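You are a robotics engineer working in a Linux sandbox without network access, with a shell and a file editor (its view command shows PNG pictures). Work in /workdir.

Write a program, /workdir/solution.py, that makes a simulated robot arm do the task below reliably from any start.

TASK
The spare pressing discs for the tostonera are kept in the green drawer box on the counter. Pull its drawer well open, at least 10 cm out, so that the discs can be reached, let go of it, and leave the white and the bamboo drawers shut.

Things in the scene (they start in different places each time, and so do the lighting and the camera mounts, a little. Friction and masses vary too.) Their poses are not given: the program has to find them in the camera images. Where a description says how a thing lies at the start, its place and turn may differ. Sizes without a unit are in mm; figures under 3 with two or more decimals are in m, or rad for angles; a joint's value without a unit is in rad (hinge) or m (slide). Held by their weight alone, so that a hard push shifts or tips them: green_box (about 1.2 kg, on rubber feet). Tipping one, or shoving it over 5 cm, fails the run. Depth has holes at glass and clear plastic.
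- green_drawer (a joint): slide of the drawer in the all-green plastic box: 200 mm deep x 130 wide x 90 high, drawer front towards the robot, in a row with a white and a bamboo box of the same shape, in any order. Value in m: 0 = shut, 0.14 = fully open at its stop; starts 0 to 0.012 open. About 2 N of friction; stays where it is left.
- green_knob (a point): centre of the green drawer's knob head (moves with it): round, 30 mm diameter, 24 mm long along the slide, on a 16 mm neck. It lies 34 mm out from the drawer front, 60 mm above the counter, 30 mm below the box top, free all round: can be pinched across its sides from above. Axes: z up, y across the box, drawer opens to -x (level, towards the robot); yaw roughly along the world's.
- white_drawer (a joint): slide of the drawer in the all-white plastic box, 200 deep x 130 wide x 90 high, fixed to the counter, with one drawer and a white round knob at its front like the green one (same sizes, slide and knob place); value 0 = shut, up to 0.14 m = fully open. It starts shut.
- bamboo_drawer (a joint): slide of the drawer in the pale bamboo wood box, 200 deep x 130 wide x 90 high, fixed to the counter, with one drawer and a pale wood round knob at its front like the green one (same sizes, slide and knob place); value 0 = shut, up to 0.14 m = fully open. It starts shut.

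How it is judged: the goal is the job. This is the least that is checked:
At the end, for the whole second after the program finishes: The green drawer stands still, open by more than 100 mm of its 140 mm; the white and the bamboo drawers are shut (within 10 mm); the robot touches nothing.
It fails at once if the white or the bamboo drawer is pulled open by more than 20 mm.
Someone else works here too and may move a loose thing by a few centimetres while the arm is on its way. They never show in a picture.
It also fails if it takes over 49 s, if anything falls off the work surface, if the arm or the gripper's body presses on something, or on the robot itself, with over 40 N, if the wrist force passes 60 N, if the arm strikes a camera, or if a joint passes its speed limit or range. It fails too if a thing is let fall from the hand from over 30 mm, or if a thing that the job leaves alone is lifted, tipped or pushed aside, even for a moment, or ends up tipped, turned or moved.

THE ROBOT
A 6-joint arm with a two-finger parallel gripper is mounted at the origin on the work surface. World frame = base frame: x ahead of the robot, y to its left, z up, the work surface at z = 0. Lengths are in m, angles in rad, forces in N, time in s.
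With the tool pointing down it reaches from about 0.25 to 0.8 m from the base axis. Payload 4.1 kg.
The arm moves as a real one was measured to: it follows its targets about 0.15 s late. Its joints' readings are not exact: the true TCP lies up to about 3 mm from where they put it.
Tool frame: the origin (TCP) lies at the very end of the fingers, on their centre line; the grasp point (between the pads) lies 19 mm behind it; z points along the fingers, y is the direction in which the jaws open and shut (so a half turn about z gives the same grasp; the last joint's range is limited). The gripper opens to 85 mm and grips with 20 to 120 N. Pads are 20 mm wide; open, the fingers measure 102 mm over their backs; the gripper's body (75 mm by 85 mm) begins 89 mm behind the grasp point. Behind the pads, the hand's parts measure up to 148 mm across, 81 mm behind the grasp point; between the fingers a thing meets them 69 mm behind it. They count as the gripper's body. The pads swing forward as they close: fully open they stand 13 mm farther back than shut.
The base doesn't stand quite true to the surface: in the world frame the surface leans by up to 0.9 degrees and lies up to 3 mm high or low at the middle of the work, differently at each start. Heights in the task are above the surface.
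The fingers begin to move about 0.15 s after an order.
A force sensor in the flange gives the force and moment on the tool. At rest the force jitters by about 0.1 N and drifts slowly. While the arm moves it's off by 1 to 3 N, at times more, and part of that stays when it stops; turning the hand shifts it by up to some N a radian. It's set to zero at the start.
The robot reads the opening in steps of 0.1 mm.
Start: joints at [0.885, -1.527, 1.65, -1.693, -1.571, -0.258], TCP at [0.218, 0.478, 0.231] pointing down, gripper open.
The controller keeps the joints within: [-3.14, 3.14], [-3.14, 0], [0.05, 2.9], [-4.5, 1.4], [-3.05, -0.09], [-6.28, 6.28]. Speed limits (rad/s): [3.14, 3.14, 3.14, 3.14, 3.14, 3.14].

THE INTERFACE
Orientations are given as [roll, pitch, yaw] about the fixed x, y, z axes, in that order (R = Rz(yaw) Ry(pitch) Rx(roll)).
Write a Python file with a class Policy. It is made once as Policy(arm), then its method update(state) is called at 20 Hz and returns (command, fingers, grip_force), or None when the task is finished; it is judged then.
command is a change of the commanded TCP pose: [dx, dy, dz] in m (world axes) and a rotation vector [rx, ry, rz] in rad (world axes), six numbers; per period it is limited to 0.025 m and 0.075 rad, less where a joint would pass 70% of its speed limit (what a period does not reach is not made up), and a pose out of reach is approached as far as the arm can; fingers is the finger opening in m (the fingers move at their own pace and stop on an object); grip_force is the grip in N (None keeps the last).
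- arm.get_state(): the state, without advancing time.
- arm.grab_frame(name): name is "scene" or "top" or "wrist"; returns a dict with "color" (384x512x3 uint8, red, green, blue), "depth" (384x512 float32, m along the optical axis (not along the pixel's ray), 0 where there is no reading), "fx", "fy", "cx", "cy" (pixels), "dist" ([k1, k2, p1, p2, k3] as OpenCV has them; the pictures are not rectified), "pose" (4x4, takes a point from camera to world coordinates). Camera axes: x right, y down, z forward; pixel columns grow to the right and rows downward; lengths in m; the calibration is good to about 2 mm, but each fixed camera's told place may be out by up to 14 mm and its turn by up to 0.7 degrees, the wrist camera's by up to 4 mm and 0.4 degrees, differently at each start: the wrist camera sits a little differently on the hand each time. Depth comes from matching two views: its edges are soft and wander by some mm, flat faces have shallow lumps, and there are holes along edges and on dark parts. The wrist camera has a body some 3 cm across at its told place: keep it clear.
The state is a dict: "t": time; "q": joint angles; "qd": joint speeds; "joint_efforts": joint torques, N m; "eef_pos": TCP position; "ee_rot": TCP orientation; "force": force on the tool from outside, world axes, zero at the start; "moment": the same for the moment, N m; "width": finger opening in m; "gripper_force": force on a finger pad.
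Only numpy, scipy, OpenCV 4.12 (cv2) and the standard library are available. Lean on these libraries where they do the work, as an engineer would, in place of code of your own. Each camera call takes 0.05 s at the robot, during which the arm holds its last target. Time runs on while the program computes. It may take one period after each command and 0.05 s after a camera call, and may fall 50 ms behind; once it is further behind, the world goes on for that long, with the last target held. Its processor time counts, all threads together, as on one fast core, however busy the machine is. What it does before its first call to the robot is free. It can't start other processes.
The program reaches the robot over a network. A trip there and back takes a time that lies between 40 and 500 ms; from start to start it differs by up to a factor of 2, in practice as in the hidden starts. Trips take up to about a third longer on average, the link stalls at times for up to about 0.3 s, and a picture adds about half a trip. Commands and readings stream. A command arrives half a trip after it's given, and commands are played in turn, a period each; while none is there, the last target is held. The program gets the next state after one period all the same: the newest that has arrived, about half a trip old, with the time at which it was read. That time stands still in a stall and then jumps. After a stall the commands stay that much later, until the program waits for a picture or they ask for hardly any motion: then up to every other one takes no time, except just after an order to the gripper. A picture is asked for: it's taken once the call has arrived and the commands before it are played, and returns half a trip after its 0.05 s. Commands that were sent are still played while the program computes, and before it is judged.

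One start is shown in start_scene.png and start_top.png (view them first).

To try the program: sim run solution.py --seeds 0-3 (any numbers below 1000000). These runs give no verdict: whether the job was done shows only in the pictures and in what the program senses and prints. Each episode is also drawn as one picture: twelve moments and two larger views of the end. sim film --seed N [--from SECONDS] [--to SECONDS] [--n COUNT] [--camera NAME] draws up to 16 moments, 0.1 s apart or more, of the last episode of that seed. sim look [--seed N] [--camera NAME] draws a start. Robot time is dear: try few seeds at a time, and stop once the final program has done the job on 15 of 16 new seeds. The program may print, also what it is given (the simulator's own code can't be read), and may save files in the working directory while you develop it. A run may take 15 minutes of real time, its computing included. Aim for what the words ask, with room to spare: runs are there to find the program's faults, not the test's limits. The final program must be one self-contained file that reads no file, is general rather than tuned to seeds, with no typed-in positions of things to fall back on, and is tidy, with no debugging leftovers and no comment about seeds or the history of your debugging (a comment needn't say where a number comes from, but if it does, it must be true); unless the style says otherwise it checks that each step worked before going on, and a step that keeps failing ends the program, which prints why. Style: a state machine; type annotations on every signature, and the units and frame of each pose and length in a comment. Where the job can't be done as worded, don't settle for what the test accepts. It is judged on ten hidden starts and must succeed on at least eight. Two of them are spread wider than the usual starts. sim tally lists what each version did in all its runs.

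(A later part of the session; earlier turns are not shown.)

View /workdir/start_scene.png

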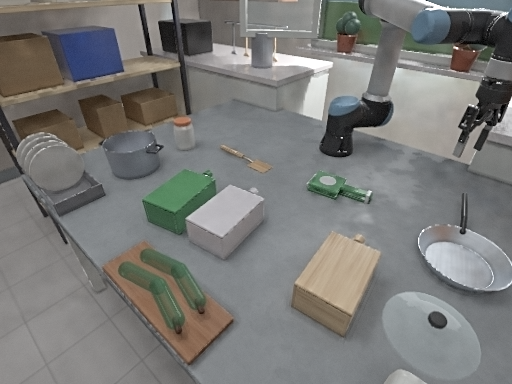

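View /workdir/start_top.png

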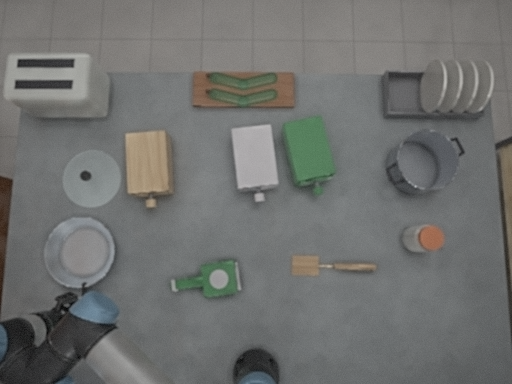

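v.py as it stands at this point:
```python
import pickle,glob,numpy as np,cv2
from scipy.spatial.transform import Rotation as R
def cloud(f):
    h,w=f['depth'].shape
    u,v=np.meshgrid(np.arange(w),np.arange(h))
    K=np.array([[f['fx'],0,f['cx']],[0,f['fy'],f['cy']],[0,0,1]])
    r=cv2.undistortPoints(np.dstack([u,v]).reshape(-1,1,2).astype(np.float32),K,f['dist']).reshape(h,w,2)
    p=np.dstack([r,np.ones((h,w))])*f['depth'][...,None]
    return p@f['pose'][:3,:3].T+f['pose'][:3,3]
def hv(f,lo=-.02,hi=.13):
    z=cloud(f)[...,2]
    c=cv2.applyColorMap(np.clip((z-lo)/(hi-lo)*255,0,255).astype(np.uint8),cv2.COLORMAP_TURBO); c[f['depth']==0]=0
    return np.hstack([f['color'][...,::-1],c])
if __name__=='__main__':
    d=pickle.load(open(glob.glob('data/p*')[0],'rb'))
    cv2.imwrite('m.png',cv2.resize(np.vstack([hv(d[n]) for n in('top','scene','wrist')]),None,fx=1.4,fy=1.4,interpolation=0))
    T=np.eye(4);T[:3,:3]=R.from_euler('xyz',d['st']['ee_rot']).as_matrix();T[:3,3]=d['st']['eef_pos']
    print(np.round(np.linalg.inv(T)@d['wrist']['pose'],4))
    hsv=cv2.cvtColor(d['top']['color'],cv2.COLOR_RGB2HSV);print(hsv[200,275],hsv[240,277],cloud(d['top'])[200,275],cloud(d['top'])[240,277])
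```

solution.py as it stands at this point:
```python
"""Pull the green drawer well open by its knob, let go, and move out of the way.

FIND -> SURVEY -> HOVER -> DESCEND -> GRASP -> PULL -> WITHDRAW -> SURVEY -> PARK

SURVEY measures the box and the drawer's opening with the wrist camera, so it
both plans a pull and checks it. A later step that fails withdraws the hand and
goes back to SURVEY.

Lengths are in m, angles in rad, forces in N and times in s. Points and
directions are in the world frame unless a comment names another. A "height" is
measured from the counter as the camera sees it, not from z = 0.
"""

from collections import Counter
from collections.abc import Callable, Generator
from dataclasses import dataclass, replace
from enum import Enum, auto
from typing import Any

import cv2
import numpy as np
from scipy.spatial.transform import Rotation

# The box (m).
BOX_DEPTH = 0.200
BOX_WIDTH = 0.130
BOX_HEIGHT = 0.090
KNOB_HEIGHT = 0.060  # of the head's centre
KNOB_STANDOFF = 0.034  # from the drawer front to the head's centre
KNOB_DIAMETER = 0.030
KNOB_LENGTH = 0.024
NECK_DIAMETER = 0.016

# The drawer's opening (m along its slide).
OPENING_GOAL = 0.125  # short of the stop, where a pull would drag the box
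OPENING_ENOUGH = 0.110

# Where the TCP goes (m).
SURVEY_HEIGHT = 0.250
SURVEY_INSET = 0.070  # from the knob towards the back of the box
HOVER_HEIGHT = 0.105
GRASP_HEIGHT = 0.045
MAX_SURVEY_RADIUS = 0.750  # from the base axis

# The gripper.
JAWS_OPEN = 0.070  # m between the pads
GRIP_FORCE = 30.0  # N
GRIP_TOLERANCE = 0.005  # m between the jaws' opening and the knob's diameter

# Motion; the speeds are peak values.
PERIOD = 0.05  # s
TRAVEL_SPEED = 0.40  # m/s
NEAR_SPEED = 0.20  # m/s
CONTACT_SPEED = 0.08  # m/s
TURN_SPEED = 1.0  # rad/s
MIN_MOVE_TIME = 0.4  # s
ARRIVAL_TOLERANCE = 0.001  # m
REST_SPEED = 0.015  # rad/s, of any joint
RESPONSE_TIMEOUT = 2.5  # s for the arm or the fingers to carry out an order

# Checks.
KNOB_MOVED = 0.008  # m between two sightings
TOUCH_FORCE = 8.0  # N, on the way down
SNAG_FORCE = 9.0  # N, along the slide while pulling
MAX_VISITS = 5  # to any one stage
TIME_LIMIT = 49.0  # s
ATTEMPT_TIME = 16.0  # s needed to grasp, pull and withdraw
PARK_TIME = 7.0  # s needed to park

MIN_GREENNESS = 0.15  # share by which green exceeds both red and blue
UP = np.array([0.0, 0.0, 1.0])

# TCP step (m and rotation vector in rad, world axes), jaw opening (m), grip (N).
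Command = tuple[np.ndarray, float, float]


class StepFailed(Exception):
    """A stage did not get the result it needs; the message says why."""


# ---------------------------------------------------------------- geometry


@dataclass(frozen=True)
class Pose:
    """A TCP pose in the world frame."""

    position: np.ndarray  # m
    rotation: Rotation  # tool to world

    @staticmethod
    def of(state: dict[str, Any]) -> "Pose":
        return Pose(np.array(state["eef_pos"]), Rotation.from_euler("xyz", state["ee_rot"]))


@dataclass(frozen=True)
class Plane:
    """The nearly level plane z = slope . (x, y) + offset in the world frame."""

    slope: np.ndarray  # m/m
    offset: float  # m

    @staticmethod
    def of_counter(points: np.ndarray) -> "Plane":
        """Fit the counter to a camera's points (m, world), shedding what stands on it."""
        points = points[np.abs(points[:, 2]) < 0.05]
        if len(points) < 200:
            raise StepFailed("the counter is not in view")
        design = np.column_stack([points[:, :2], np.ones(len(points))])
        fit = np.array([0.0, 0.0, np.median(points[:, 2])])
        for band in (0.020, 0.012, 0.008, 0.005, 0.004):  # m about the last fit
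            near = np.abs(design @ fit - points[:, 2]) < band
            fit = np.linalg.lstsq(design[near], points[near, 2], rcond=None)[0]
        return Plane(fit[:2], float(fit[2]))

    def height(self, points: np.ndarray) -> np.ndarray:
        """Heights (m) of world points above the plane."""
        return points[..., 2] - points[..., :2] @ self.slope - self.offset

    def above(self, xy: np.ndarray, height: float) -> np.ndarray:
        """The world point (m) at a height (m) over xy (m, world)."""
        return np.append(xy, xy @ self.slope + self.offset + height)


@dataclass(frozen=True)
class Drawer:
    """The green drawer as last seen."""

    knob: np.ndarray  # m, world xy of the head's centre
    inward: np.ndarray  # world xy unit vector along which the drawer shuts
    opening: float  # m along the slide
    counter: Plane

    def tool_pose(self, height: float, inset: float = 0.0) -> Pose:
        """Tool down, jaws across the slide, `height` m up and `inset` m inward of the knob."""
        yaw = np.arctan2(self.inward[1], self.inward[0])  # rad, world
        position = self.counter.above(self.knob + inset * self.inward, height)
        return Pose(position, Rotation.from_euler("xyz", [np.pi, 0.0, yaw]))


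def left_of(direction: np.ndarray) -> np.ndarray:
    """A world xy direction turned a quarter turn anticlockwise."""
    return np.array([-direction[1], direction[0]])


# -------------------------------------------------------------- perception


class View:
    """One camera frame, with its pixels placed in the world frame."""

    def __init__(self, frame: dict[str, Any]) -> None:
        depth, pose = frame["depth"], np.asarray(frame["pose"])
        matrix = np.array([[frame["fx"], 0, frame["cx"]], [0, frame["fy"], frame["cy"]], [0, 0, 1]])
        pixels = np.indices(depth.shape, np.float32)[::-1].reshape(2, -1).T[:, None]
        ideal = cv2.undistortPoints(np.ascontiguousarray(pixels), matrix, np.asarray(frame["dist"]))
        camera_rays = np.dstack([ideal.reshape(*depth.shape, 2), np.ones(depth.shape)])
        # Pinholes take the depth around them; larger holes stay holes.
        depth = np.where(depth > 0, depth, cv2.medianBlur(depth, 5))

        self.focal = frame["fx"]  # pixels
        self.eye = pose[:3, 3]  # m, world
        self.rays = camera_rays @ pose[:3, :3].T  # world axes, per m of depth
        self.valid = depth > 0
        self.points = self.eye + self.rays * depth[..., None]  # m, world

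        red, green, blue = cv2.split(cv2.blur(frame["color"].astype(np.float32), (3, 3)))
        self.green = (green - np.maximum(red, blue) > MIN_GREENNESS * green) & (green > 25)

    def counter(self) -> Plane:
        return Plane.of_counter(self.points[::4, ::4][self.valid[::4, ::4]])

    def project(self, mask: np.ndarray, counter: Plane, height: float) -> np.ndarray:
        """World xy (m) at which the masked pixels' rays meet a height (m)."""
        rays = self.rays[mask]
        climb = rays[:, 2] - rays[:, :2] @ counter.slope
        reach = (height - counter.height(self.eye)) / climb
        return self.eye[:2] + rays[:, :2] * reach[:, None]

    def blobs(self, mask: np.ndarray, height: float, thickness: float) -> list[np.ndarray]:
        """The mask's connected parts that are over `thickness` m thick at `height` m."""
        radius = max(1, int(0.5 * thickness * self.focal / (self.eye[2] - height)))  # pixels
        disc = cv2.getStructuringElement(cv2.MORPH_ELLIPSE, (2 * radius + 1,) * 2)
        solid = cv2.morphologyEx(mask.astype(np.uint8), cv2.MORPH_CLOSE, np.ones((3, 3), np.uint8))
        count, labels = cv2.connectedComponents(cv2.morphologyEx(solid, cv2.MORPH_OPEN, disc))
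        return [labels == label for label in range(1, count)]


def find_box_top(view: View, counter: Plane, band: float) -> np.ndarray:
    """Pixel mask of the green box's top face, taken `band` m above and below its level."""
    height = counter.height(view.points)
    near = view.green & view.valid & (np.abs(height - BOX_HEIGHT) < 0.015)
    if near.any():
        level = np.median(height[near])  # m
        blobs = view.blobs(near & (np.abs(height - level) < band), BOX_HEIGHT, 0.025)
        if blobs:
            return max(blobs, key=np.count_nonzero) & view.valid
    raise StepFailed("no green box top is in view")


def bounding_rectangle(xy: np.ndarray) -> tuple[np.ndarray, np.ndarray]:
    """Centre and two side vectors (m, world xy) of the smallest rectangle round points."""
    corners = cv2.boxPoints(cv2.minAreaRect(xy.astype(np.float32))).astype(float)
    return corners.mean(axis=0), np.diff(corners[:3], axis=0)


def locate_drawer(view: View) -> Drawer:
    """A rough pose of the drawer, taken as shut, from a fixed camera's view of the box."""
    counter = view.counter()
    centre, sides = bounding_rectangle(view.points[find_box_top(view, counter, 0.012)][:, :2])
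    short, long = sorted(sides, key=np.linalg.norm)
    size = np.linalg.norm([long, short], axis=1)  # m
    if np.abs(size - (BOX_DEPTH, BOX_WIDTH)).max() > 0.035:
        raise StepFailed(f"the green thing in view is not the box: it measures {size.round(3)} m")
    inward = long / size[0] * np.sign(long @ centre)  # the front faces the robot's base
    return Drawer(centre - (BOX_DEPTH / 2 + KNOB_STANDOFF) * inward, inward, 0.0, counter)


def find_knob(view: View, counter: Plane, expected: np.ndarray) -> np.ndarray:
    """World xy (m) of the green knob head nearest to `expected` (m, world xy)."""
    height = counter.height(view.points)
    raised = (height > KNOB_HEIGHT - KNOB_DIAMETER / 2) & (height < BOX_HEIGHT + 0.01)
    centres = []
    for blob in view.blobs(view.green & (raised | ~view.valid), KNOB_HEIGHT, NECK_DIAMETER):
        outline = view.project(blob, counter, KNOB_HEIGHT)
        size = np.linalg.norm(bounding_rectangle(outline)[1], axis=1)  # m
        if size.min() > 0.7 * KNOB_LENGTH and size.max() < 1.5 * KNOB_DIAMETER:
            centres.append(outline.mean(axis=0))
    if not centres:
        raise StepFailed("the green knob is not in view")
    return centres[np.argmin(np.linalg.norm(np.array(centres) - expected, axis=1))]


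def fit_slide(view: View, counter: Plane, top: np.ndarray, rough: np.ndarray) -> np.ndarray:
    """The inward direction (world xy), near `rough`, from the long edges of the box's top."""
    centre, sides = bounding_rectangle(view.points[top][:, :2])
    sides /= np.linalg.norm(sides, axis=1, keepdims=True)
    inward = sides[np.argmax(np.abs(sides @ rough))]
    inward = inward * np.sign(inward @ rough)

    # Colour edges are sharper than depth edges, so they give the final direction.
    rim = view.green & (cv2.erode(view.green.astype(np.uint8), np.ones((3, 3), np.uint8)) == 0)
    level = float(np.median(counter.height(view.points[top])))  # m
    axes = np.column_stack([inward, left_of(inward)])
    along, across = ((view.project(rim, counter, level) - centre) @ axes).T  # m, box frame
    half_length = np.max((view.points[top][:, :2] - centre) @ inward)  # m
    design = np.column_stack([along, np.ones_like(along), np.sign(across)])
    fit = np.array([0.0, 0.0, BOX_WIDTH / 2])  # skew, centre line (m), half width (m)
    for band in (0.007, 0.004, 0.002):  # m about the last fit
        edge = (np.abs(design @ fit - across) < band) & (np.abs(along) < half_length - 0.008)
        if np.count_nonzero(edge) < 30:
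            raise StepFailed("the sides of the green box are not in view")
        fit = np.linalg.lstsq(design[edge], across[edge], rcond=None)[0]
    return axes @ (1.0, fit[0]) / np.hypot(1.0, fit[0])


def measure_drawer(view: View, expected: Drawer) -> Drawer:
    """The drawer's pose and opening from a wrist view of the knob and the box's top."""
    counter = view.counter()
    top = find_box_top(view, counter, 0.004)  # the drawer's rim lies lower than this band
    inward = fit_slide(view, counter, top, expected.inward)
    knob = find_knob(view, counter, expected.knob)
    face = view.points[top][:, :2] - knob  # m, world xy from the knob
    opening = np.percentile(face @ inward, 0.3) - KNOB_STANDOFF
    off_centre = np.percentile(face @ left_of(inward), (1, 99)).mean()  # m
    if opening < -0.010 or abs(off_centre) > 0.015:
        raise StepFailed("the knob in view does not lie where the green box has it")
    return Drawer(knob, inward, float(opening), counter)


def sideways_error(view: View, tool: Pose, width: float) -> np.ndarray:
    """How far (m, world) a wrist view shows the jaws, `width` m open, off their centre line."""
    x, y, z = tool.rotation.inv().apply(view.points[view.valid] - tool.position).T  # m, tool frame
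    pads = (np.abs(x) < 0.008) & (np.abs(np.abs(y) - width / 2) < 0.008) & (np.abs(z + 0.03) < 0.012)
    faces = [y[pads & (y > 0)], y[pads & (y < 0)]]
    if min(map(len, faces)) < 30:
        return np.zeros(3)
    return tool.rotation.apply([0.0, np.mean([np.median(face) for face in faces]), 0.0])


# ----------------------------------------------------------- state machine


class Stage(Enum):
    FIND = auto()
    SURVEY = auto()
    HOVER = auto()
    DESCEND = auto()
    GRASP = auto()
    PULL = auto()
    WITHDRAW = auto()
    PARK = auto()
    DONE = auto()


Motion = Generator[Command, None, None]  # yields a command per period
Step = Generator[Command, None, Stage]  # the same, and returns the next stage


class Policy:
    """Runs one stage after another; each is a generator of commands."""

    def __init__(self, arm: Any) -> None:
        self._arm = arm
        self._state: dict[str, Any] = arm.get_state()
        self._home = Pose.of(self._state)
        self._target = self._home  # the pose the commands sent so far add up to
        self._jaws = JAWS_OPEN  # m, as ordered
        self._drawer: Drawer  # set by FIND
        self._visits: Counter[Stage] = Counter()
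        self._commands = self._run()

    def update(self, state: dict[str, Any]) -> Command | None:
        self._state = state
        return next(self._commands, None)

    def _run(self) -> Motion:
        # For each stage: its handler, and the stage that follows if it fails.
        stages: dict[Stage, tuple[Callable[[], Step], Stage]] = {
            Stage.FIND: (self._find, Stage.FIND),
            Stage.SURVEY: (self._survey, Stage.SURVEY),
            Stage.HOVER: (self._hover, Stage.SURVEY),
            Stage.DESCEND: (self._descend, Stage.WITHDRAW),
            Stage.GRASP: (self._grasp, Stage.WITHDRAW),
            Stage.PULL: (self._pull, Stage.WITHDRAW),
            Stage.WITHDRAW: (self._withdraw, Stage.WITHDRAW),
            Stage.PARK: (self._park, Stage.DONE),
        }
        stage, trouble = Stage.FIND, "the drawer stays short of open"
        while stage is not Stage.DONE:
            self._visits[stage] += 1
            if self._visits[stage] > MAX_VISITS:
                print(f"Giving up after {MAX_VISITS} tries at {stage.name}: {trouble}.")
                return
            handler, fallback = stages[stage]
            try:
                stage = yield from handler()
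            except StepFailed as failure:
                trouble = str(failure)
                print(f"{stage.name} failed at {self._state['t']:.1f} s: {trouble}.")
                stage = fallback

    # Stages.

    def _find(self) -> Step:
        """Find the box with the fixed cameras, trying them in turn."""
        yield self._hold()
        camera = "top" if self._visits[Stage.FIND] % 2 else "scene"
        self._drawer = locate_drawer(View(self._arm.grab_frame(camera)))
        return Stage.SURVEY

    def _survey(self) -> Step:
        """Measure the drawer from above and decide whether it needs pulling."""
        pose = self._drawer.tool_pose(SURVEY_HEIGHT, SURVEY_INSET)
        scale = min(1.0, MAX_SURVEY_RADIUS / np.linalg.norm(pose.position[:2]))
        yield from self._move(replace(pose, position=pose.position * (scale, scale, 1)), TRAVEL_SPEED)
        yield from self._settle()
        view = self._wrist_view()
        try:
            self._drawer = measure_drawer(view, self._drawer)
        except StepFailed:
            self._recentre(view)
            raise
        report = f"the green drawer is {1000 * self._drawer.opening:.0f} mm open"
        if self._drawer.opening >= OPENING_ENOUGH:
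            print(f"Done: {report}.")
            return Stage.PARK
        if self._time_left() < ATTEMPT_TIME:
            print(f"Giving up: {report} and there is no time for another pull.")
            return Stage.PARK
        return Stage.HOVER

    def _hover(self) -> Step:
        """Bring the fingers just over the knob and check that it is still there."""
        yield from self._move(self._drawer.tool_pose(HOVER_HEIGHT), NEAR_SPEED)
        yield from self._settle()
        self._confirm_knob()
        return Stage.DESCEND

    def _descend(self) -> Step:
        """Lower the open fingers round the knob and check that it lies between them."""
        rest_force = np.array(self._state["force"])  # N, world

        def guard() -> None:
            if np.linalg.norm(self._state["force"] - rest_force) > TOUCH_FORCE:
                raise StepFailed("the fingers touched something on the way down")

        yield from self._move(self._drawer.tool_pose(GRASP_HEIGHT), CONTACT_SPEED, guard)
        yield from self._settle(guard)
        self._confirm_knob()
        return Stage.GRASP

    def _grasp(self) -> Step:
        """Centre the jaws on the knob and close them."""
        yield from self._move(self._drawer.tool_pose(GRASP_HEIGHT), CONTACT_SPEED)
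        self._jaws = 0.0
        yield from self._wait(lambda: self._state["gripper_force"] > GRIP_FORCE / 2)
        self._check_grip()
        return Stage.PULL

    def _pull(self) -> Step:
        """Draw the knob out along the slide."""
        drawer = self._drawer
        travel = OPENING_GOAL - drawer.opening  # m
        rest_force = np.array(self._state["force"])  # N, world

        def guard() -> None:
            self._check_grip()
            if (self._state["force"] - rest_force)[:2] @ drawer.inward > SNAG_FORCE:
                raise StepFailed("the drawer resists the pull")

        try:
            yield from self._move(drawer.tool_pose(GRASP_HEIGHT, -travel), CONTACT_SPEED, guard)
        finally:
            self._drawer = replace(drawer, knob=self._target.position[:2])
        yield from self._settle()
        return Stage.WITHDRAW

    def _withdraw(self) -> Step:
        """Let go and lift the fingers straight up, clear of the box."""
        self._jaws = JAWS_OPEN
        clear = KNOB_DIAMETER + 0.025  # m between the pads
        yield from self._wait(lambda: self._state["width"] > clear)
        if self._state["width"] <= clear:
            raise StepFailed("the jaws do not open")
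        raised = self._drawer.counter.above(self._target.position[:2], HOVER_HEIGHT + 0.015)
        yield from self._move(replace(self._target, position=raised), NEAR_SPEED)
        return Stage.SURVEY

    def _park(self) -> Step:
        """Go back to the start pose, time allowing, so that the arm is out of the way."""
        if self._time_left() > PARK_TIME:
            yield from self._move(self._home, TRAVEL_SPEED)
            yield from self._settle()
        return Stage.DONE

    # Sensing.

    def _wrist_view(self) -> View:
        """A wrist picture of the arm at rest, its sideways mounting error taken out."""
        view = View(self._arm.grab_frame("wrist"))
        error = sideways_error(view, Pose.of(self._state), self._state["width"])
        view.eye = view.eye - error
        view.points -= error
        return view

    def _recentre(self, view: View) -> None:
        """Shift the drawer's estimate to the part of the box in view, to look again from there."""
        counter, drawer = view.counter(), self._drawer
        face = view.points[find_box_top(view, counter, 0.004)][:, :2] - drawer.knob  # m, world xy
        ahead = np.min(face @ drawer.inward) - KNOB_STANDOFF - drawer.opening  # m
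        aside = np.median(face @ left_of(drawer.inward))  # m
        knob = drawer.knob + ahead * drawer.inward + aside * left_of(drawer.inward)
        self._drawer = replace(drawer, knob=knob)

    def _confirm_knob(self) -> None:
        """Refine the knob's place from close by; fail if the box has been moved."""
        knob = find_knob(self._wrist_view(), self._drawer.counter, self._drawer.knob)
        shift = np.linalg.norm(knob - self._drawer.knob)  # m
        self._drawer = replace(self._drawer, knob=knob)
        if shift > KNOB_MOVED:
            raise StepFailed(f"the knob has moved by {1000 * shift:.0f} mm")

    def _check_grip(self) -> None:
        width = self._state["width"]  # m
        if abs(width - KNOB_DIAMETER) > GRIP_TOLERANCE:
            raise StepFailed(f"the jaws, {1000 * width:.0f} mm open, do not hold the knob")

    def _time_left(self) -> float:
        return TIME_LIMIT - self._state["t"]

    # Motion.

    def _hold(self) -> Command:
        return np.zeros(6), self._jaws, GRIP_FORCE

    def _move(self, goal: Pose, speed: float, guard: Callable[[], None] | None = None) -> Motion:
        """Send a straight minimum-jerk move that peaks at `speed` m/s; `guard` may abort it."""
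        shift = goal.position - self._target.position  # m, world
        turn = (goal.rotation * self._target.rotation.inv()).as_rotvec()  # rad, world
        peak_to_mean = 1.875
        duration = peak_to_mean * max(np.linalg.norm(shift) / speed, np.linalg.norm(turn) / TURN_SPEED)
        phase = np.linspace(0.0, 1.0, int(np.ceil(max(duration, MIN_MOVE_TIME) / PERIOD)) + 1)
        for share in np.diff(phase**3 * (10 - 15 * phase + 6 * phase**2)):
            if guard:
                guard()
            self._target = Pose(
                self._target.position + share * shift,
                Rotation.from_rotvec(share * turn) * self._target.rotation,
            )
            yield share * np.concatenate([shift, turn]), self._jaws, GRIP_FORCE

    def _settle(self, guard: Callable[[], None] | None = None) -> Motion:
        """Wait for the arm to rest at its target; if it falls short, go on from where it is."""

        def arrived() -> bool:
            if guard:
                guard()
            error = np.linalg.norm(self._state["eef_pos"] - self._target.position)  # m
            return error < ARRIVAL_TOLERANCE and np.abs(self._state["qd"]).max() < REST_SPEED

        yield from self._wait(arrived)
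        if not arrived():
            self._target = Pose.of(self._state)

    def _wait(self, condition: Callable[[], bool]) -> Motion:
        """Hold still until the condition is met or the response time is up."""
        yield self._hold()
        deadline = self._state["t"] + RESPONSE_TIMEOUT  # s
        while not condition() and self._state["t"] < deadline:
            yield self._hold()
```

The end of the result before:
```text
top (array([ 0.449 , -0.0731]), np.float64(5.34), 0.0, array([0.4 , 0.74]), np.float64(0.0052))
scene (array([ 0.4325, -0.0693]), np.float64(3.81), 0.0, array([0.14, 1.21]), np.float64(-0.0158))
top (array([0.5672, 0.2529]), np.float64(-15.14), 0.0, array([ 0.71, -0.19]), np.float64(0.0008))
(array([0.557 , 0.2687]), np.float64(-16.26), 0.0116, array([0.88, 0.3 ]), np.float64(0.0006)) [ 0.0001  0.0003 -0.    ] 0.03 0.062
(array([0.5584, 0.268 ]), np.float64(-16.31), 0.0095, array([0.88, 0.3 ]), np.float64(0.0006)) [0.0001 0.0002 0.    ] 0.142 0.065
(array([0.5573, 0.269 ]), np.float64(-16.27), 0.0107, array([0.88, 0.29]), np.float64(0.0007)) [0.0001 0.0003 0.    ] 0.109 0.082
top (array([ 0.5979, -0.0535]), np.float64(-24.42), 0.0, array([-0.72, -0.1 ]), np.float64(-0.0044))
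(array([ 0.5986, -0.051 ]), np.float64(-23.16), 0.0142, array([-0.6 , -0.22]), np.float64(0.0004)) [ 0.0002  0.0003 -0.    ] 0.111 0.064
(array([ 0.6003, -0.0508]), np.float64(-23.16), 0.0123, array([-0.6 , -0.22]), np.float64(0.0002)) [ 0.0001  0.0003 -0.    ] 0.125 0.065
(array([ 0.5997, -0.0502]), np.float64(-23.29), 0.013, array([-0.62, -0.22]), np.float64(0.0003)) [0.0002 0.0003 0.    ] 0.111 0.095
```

```bash
cd /workdir; python3 - <<'E'
s=open('solution.py').read()
a=s.index("    def _recentre"); b=s.index("    def _confirm_knob")
s=s[:a]+s[b:]
s=s.replace("""        view = self._wrist_view()
        try:
            self._drawer = measure_drawer(view, self._drawer)
        except StepFailed:
            self._recentre(view)
            raise
""","""        self._drawer = measure_drawer(self._wrist_view(), self._drawer)
""").replace("(self._survey, Stage.SURVEY)","(self._survey, Stage.FIND)")
open('solution.py','w').write(s)
E
cat > wrap.txt <<'E'

import pickle as _pk, time as _tm
_P=Policy
class _Arm:
    def __init__(s,a): s.a=a; s.fr=[]; s.st=None
    def get_state(s): return s.a.get_state()
    def grab_frame(s,n):
        f=s.a.grab_frame(n); s.fr.append(dict(f,name=n,st=s.st)); return f
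class Policy(_P):
    def __init__(s,arm):
        s.A=_Arm(arm); super().__init__(s.A); s.prev=Counter(); s.log=[]; s.cur=None; s.F=[]
    def update(s,st):
        s.A.st=st; r=super().update(st); s.F.append(np.array(st['force']))
        s.log.append((s.cur,st,s._target.position))
        new=list(s._visits-s.prev); s.prev=Counter(s._visits)
        if new or r is None:
            d=getattr(s,'_drawer',None); dF=np.array(s.F)-s.F[0]; s.F=[]
            if d is not None:
                ax=np.array([[*d.inward,0],[*left_of(d.inward),0],[0,0,1]]); dF=dF@ax.T
                print(f"{st['t']:5.1f} end {s.cur:8} knob {(d.knob*1e3).round(1)} yaw {np.degrees(np.arctan2(d.inward[1],d.inward[0])):.2f} open {d.opening*1e3:.1f} w {st['width']*1e3:.1f} dF {dF.min(0).round(1)} {dF.max(0).round(1)}")
            s.cur=new[-1].name if new else None
        if r is None: _pk.dump((s.A.fr,s.log),open('data/r%d.pkl'%(_tm.time()*1000),'wb'))
        return r
E
cat solution.py wrap.txt > dbg.py; sim run dbg.py --seeds 0-2
```

```text
seed 0: ran (22.04 s)
  peaks (forces smoothed over 0.04 s; joint_speed as a share of its limit): {'wrist_N': 5.47, 'joint_speed': 0.35}
  printed:
      0.0 end FIND     knob [ 485.1 -184.8] yaw -32.59 open 0.0 w 85.4 dF [0. 0. 0.] [0. 0. 0.]
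      4.4 end SURVEY   knob [ 471.8 -180.9] yaw -31.76 open 7.4 w 70.0 dF [-1.6 -5.  -1.9] [9.7 1.7 0.8]
      6.8 end HOVER    knob [ 472.8 -182.1] yaw -31.76 open 7.4 w 70.0 dF [-0.1 -1.  -0.1] [1.8 0.6 1.8]
      9.1 end DESCEND  knob [ 472.1 -181.8] yaw -31.76 open 7.4 w 70.0 dF [-0.2 -1.  -0.5] [0.7 0.6 1. ]
     10.7 end GRASP    knob [ 472.1 -181.8] yaw -31.76 open 7.4 w 27.5 dF [-1.8 -8.  -0.4] [0.3 0.3 5.6]
     13.7 end PULL     knob [ 372.1 -119.9] yaw -31.76 open 7.4 w 27.5 dF [-0.1  0.  -8.3] [4.3 3.5 0.5]
     15.1 end WITHDRAW knob [ 372.1 -119.9] yaw -31.76 open 7.4 w 70.0 dF [-3.  -1.9 -3.4] [0.2 0.1 2.6]
    Done: the green drawer is 122 mm open.
     16.4 end SURVEY   knob [ 372.9 -119.2] yaw -31.84 open 122.4 w 70.0 dF [ 0.  -0.6 -1.8] [2.4 1.2 2.3]
     20.5 end PARK     knob [ 372.9 -119.2] yaw -31.84 open 122.4 w 70.0 dF [-9.  -0.9 -0.8] [1.  5.7 2.2]
seed 1: ran (19.48 s)
  peaks (forces smoothed over 0.04 s; joint_speed as a share of its limit): {'wrist_N': 3.96, 'joint_speed': 0.33}
  printed:
      0.0 end FIND     knob [542.1 302.4] yaw 0.83 open 0.0 w 85.4 dF [0. 0. 0.] [0. 0. 0.]
      3.0 end SURVEY   knob [536.9 286. ] yaw 0.56 open 15.3 w 70.0 dF [-5.6 -0.6 -0.6] [0.3 1.5 2.9]
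      5.4 end HOVER    knob [537.6 286.8] yaw 0.56 open 15.3 w 70.0 dF [-0.5 -1.  -0.6] [1.9 0.7 1.6]
      7.7 end DESCEND  knob [536.3 286.6] yaw 0.56 open 15.3 w 70.0 dF [-0.7 -0.9 -0.8] [0.5 0.5 0.7]
      9.3 end GRASP    knob [536.3 286.6] yaw 0.56 open 15.3 w 27.6 dF [-1.7 -0.2 -0.4] [0.3 0.3 4.5]
     12.1 end PULL     knob [426.6 285.5] yaw 0.56 open 15.3 w 27.6 dF [-0.  -0.1 -6.8] [4.6 2.1 0.3]
     13.5 end WITHDRAW knob [426.6 285.5] yaw 0.56 open 15.3 w 70.0 dF [-3.  -1.6  0. ] [0.1 0.2 3.3]
    Done: the green drawer is 125 mm open.
     14.8 end SURVEY   knob [427.1 285.1] yaw 0.37 open 125.4 w 70.0 dF [-0.8  0.  -0.6] [0.9 1.8 2.1]
     17.9 end PARK     knob [427.1 285.1] yaw 0.37 open 125.4 w 70.0 dF [ 0.  -1.3 -1.2] [5.6 1.3 1.8]
seed 2: ran (20.0 s)
  peaks (forces smoothed over 0.04 s; joint_speed as a share of its limit): {'wrist_N': 5.52, 'joint_speed': 0.37}
  printed:
      0.0 end FIND     knob [448.1 -69. ] yaw 4.05 open 0.0 w 85.4 dF [0. 0. 0.] [0. 0. 0.]
      3.7 end SURVEY   knob [424.  -71.7] yaw 3.99 open 13.0 w 70.0 dF [-2.6 -1.9 -2. ] [0.6 1.3 1.5]
      6.0 end HOVER    knob [425.1 -70.9] yaw 3.99 open 13.0 w 70.0 dF [-0.9 -1.  -1.4] [1.1 0.7 1.1]
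      8.2 end DESCEND  knob [424.3 -70.6] yaw 3.99 open 13.0 w 70.0 dF [-0.9 -0.8 -0.8] [0.4 0.3 0.7]
      9.6 end GRASP    knob [424.3 -70.6] yaw 3.99 open 13.0 w 27.6 dF [-1.1 -0.5 -0.8] [0.7 0.  4.8]
     12.4 end PULL     knob [312.6 -78.4] yaw 3.99 open 13.0 w 27.6 dF [ 0.  -0.8 -7.9] [4.9 0.4 0.2]
     13.8 end WITHDRAW knob [312.6 -78.4] yaw 3.99 open 13.0 w 70.0 dF [-3.4 -0.3 -0.4] [0.  1.1 1.9]
    Done: the green drawer is 125 mm open.
     15.0 end SURVEY   knob [312.8 -79. ] yaw 3.95 open 124.6 w 70.0 dF [-1.5 -0.2 -2.1] [0.8 1.8 2. ]
     18.5 end PARK     knob [312.8 -79. ] yaw 3.95 open 124.6 w 70.0 dF [-0.5 -2.1 -1.3] [3.2 3.4 1.3]
seed 0 drawn, picture: /workdir/pics/film_6_0.png
seed 1 drawn, picture: /workdir/pics/film_6_1.png
seed 2 drawn, picture: /workdir/pics/film_6_2.png
3 run
```

View /workdir/pics/film_6_0.png

```bash
cd /workdir; cat > w.py <<'E'
from v import *
import sys
rows=[]
for p in sorted(glob.glob('data/r*'))[-int(sys.argv[1]):]:
    fr,log=pickle.load(open(p,'rb')); fr=[f for f in fr if f['name']=='wrist']
    rows.append(np.hstack([f['color'][...,::-1] for f in fr[-4:]]))
cv2.imwrite('m.png',np.vstack(rows))
E
python3 w.py 3; python3 - <<'E'
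import pickle,glob,numpy as np
fr,log=pickle.load(open(sorted(glob.glob('/workdir/data/r*'))[0],'rb'))
F0=None
for c,st,t in log:
    if c in('GRASP','PULL','WITHDRAW'):
        if F0 is None: F0=st['force']
        print(c,round(st['t'],2),(st['eef_pos']*1e3).round(1),(st['force']-F0).round(1),round(st['width']*1e3,1),round(st['gripper_force'],1))
E
```

View /workdir/m.png

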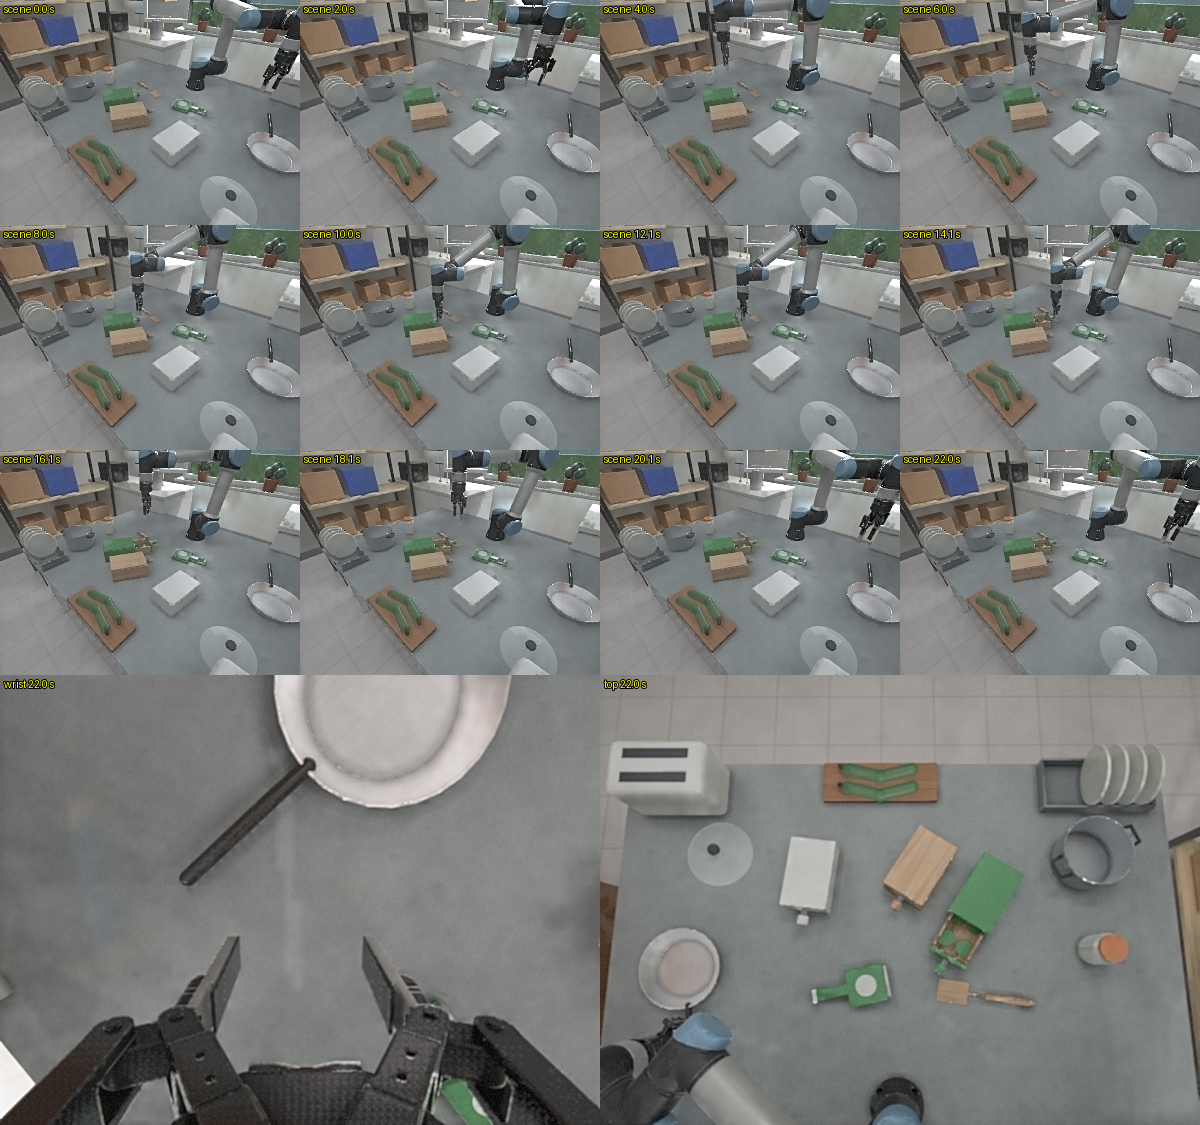

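```text
GRASP 8.53 [425.1 -70.9  43.8] [0. 0. 0.] 70.0 0.0
GRASP 8.6 [425.1 -70.9  43.8] [ 0.3 -0.3 -0.1] 70.0 0.0
GRASP 8.63 [425.1 -70.9  43.8] [ 0.2 -0.3 -0.1] 70.0 0.0
GRASP 8.69 [425.1 -70.9  43.8] [-0.  -0.4 -0.2] 70.0 0.0
GRASP 8.75 [425.1 -70.9  43.8] [ 0.1 -0.2 -0.2] 70.0 0.0
GRASP 8.8 [425.1 -70.9  43.8] [ 0.2 -0.2 -0.3] 70.0 0.0
GRASP 8.83 [425.1 -70.9  43.8] [ 0.3 -0.4  0. ] 70.0 0.0
GRASP 8.89 [425.  -70.9  43.8] [ 0.3 -0.1 -0.1] 70.0 0.0
GRASP 8.95 [424.9 -70.9  43.8] [ 0.4 -0.1 -0.4] 70.0 0.0
GRASP 9.0 [424.8 -70.8  43.8] [ 0.4 -0.2 -0.3] 70.0 0.0
GRASP 9.03 [424.6 -70.8  43.8] [ 0.1 -0.1 -0.6] 70.0 0.0
GRASP 9.1 [424.5 -70.7  43.8] [ 0.4 -0.1 -0.4] 70.0 0.0
GRASP 9.15 [424.4 -70.7  43.8] [ 0.5 -0.4 -0.4] 70.0 0.0
GRASP 9.19 [424.4 -70.6  43.8] [ 0.5 -0.3 -0.3] 70.0 0.0
GRASP 9.24 [424.3 -70.6  43.8] [ 0.4 -0.3 -0.6] 70.0 0.0
GRASP 9.3 [424.3 -70.6  43.8] [ 0.4 -0.4 -0.7] 64.1 0.0
GRASP 9.35 [424.3 -70.6  43.8] [ 0.6 -0.2 -0.7] 56.6 0.0
GRASP 9.39 [424.3 -70.6  43.8] [ 0.7 -0.3 -0.4] 50.3 0.0
GRASP 9.45 [424.3 -70.6  43.8] [ 0.2 -0.2 -0.8] 41.7 0.0
GRASP 9.49 [424.3 -70.6  43.8] [ 0.4 -0.3 -0.5] 35.4 0.0
GRASP 9.53 [424.3 -70.6  43.8] [ 0.2 -0.5 -0.4] 30.4 0.0
GRASP 9.6 [424.4 -70.7  44. ] [-1.1 -0.1  4.8] 27.6 31.1
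PULL 9.62 [424.4 -70.7  44. ] [-1.1  0.   4.6] 27.6 31.1
PULL 9.62 [424.4 -70.7  44. ] [-1.1  0.   4.6] 27.6 31.1
PULL 9.74 [424.4 -70.7  44.1] [-0.9 -0.1  4.6] 27.6 31.1
PULL 9.79 [424.4 -70.7  44.1] [-1.   0.   4.8] 27.6 31.1
PULL 9.83 [424.4 -70.7  44. ] [-1.  -0.1  4.7] 27.6 31.1
PULL 9.9 [424.4 -70.7  44. ] [-1.   0.1  4.7] 27.6 31.1
PULL 9.94 [424.4 -70.7  44.1] [-0.7 -0.3  4.6] 27.6 31.1
PULL 9.99 [424.4 -70.7  44.1] [0.3 0.1 3.7] 27.6 31.0
PULL 10.02 [424.4 -70.7  44.1] [ 1.1 -0.1  2.7] 27.6 31.0
PULL 10.08 [424.3 -70.7  44.1] [ 2.5 -0.1  2. ] 27.6 30.8
PULL 10.12 [424.1 -70.7  44.1] [ 2.6 -0.3  1.5] 27.6 30.8
PULL 10.19 [423.5 -70.8  44.1] [ 2.5 -0.4  1.6] 27.6 30.8
PULL 10.24 [422.9 -70.8  44.1] [ 2.6 -0.4  1.7] 27.6 30.8
PULL 10.29 [422.2 -70.9  44.1] [ 2.9 -0.3  1.1] 27.6 30.8
PULL 10.33 [421.4 -70.9  44.1] [ 3.  -0.1  1.3] 27.6 30.8
PULL 10.38 [420.4 -71.   44.1] [ 2.5 -0.1  1.4] 27.6 30.8
PULL 10.43 [419.  -71.1  44. ] [ 2.9 -0.1  0.6] 27.6 30.8
PULL 10.49 [417.1 -71.2  44. ] [ 2.6 -0.3  0.1] 27.6 30.7
PULL 10.55 [415.2 -71.3  44. ] [3.2 0.3 0.1] 27.6 30.7
PULL 10.6 [413.2 -71.5  44. ] [3.  0.1 0.2] 27.6 30.7
PULL 10.65 [411.  -71.6  44. ] [ 3.7  0.4 -0.2] 27.6 30.7
PULL 10.68 [409.8 -71.7  44. ] [ 3.8  0.7 -0.2] 27.6 30.7
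PULL 10.72 [407.7 -71.8  44. ] [ 3.6  0.8 -0.2] 27.6 30.7
PULL 10.77 [404.9 -72.   43.9] [ 3.4  0.1 -0.4] 27.6 30.7
PULL 10.82 [401.5 -72.3  43.9] [ 3.  -0.2 -0.6] 27.6 30.7
PULL 10.89 [397.2 -72.6  43.9] [ 3.2  0.  -0.2] 27.6 30.6
PULL 10.95 [393.3 -72.8  43.9] [ 3.5 -0.1 -0.9] 27.6 30.6
PULL 11.0 [389.8 -73.1  43.9] [ 3.3  0.2 -1.3] 27.6 30.6
PULL 11.03 [387.3 -73.2  43.9] [ 3.2  0.1 -1.3] 27.6 30.6
PULL 11.09 [383.  -73.5  43.9] [ 2.9  0.4 -1.3] 27.6 30.6
PULL 11.12 [380.5 -73.7  43.9] [ 3.   0.5 -1.2] 27.6 30.6
PULL 11.18 [375.9 -74.   43.9] [ 3.3  0.  -1.8] 27.6 30.5
PULL 11.24 [371.4 -74.3  43.8] [ 2.9 -0.  -1.7] 27.6 30.5
PULL 11.29 [367.4 -74.6  43.8] [ 3.   0.5 -1.9] 27.6 30.5
PULL 11.33 [364.2 -74.8  43.8] [ 2.5 -0.  -2.8] 27.6 30.5
PULL 11.4 [359.  -75.2  43.8] [ 3.2 -0.  -2.1] 27.6 30.5
PULL 11.44 [355.8 -75.4  43.8] [ 3.1 -0.2 -2.6] 27.6 30.5
PULL 11.5 [351.4 -75.7  43.8] [ 2.9 -0.  -2.9] 27.6 30.5
PULL 11.54 [348.4 -75.9  43.8] [ 3.1 -0.2 -2.6] 27.6 30.5
PULL 11.59 [344.8 -76.1  43.7] [ 3.5  0.4 -3.2] 27.6 30.5
PULL 11.64 [341.4 -76.4  43.7] [ 2.9  0.3 -3.2] 27.6 30.5
PULL 11.7 [337.6 -76.6  43.7] [ 3.   0.1 -2.9] 27.6 30.5
PULL 11.74 [335.  -76.8  43.7] [ 3.   0.6 -2.5] 27.6 30.5
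PULL 11.78 [332.5 -77.   43.7] [ 3.2 -0.  -2.4] 27.6 30.5
PULL 11.85 [328.9 -77.2  43.7] [ 3.3 -0.3 -2.6] 27.6 30.5
PULL 11.89 [326.8 -77.4  43.7] [ 2.9 -0.3 -3. ] 27.6 30.5
PULL 11.94 [324.5 -77.5  43.6] [ 3.1 -0.3 -2.6] 27.6 30.5
PULL 12.0 [322.1 -77.7  43.6] [ 3.1 -0.2 -2.5] 27.6 30.5
PULL 12.03 [320.8 -77.8  43.6] [ 3.2 -0.3 -2.9] 27.6 30.5
PULL 12.08 [319.1 -77.9  43.6] [ 2.9  0.1 -3. ] 27.6 30.5
PULL 12.12 [317.9 -78.   43.6] [ 2.9  0.  -3.3] 27.6 30.5
PULL 12.19 [316.3 -78.1  43.6] [ 2.8  0.  -2. ] 27.6 30.5
PULL 12.23 [315.5 -78.2  43.6] [ 3.3 -0.4 -1.9] 27.6 30.5
PULL 12.3 [314.4 -78.3  43.6] [ 2.8 -0.  -1.9] 27.6 30.5
PULL 12.34 [313.9 -78.3  43.6] [ 2.9 -0.3 -2.2] 27.6 30.5
PULL 12.39 [313.5 -78.3  43.6] [ 2.7 -0.2 -1.9] 27.6 30.5
PULL 12.45 [313.1 -78.4  43.6] [ 2.8 -0.2 -2.1] 27.6 30.5
WITHDRAW 12.49 [313.  -78.4  43.6] [ 2.9 -0.6 -2.1] 27.6 30.5
WITHDRAW 12.53 [312.9 -78.4  43.6] [ 2.7 -0.5 -2.1] 27.6 30.5
WITHDRAW 12.59 [312.8 -78.4  43.6] [ 2.7 -0.5 -2. ] 27.6 30.5
WITHDRAW 12.65 [312.8 -78.4  43.6] [ 2.7 -0.4 -2. ] 27.6 30.5
WITHDRAW 12.68 [312.7 -78.4  43.6] [ 2.6 -0.3 -1.9] 27.6 30.5
WITHDRAW 12.75 [312.7 -78.4  43.6] [ 2.9 -0.3 -2. ] 27.6 30.5
WITHDRAW 12.79 [312.7 -78.4  43.6] [ 2.6 -0.5 -2. ] 27.6 30.5
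WITHDRAW 12.84 [312.6 -78.3  43.6] [ 0.9 -0.2 -0.8] 31.2 0.0
WITHDRAW 12.88 [312.6 -78.4  43.6] [ 0.6 -0.4 -0.5] 36.0 0.0
WITHDRAW 12.94 [312.6 -78.4  43.6] [ 0.6 -0.5 -0.3] 46.1 0.0
WITHDRAW 12.99 [312.6 -78.4  43.6] [ 0.8 -0.6 -0.4] 53.6 0.0
WITHDRAW 13.05 [312.6 -78.4  43.6] [ 0.7 -0.2 -0.5] 62.4 0.0
WITHDRAW 13.1 [312.6 -78.4  43.6] [ 0.6 -0.3 -0.2] 69.2 0.0
WITHDRAW 13.15 [312.6 -78.4  43.6] [ 0.8 -0.3 -0.6] 70.0 0.0
WITHDRAW 13.19 [312.6 -78.4  43.6] [ 0.6 -0.6 -0.8] 70.0 0.0
WITHDRAW 13.24 [312.6 -78.4  43.6] [ 0.4 -0.5 -0.8] 70.0 0.0
WITHDRAW 13.28 [312.6 -78.4  43.6] [ 0.8 -0.6 -0.7] 70.0 0.0
WITHDRAW 13.34 [312.6 -78.4  43.6] [ 0.7 -0.6 -0.5] 70.0 0.0
WITHDRAW 13.39 [312.5 -78.4  43.8] [ 0.8 -0.3 -0.8] 70.0 0.0
WITHDRAW 13.45 [312.5 -78.3  44.7] [ 0.1 -0.5 -1.3] 70.0 0.0
WITHDRAW 13.48 [312.5 -78.3  45.8] [ 0.3 -0.3 -1.4] 70.0 0.0
WITHDRAW 13.53 [312.4 -78.3  48.6] [ 0.2  0.3 -1.9] 70.0 0.0
WITHDRAW 13.59 [312.4 -78.3  53.8] [-0.5 -0.9 -2.5] 70.0 0.0
WITHDRAW 13.64 [312.5 -78.4  59.8] [ 0.8 -0.5 -1.4] 70.0 0.0
WITHDRAW 13.7 [312.6 -78.5  68.5] [-0.  -1.1 -1.8] 70.0 0.0
WITHDRAW 13.74 [312.7 -78.5  75.4] [ 0.3 -1.1 -2.2] 70.0 0.0
WITHDRAW 13.8 [312.9 -78.6  85.4] [ 0.1 -0.8 -1. ] 70.0 0.0
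```

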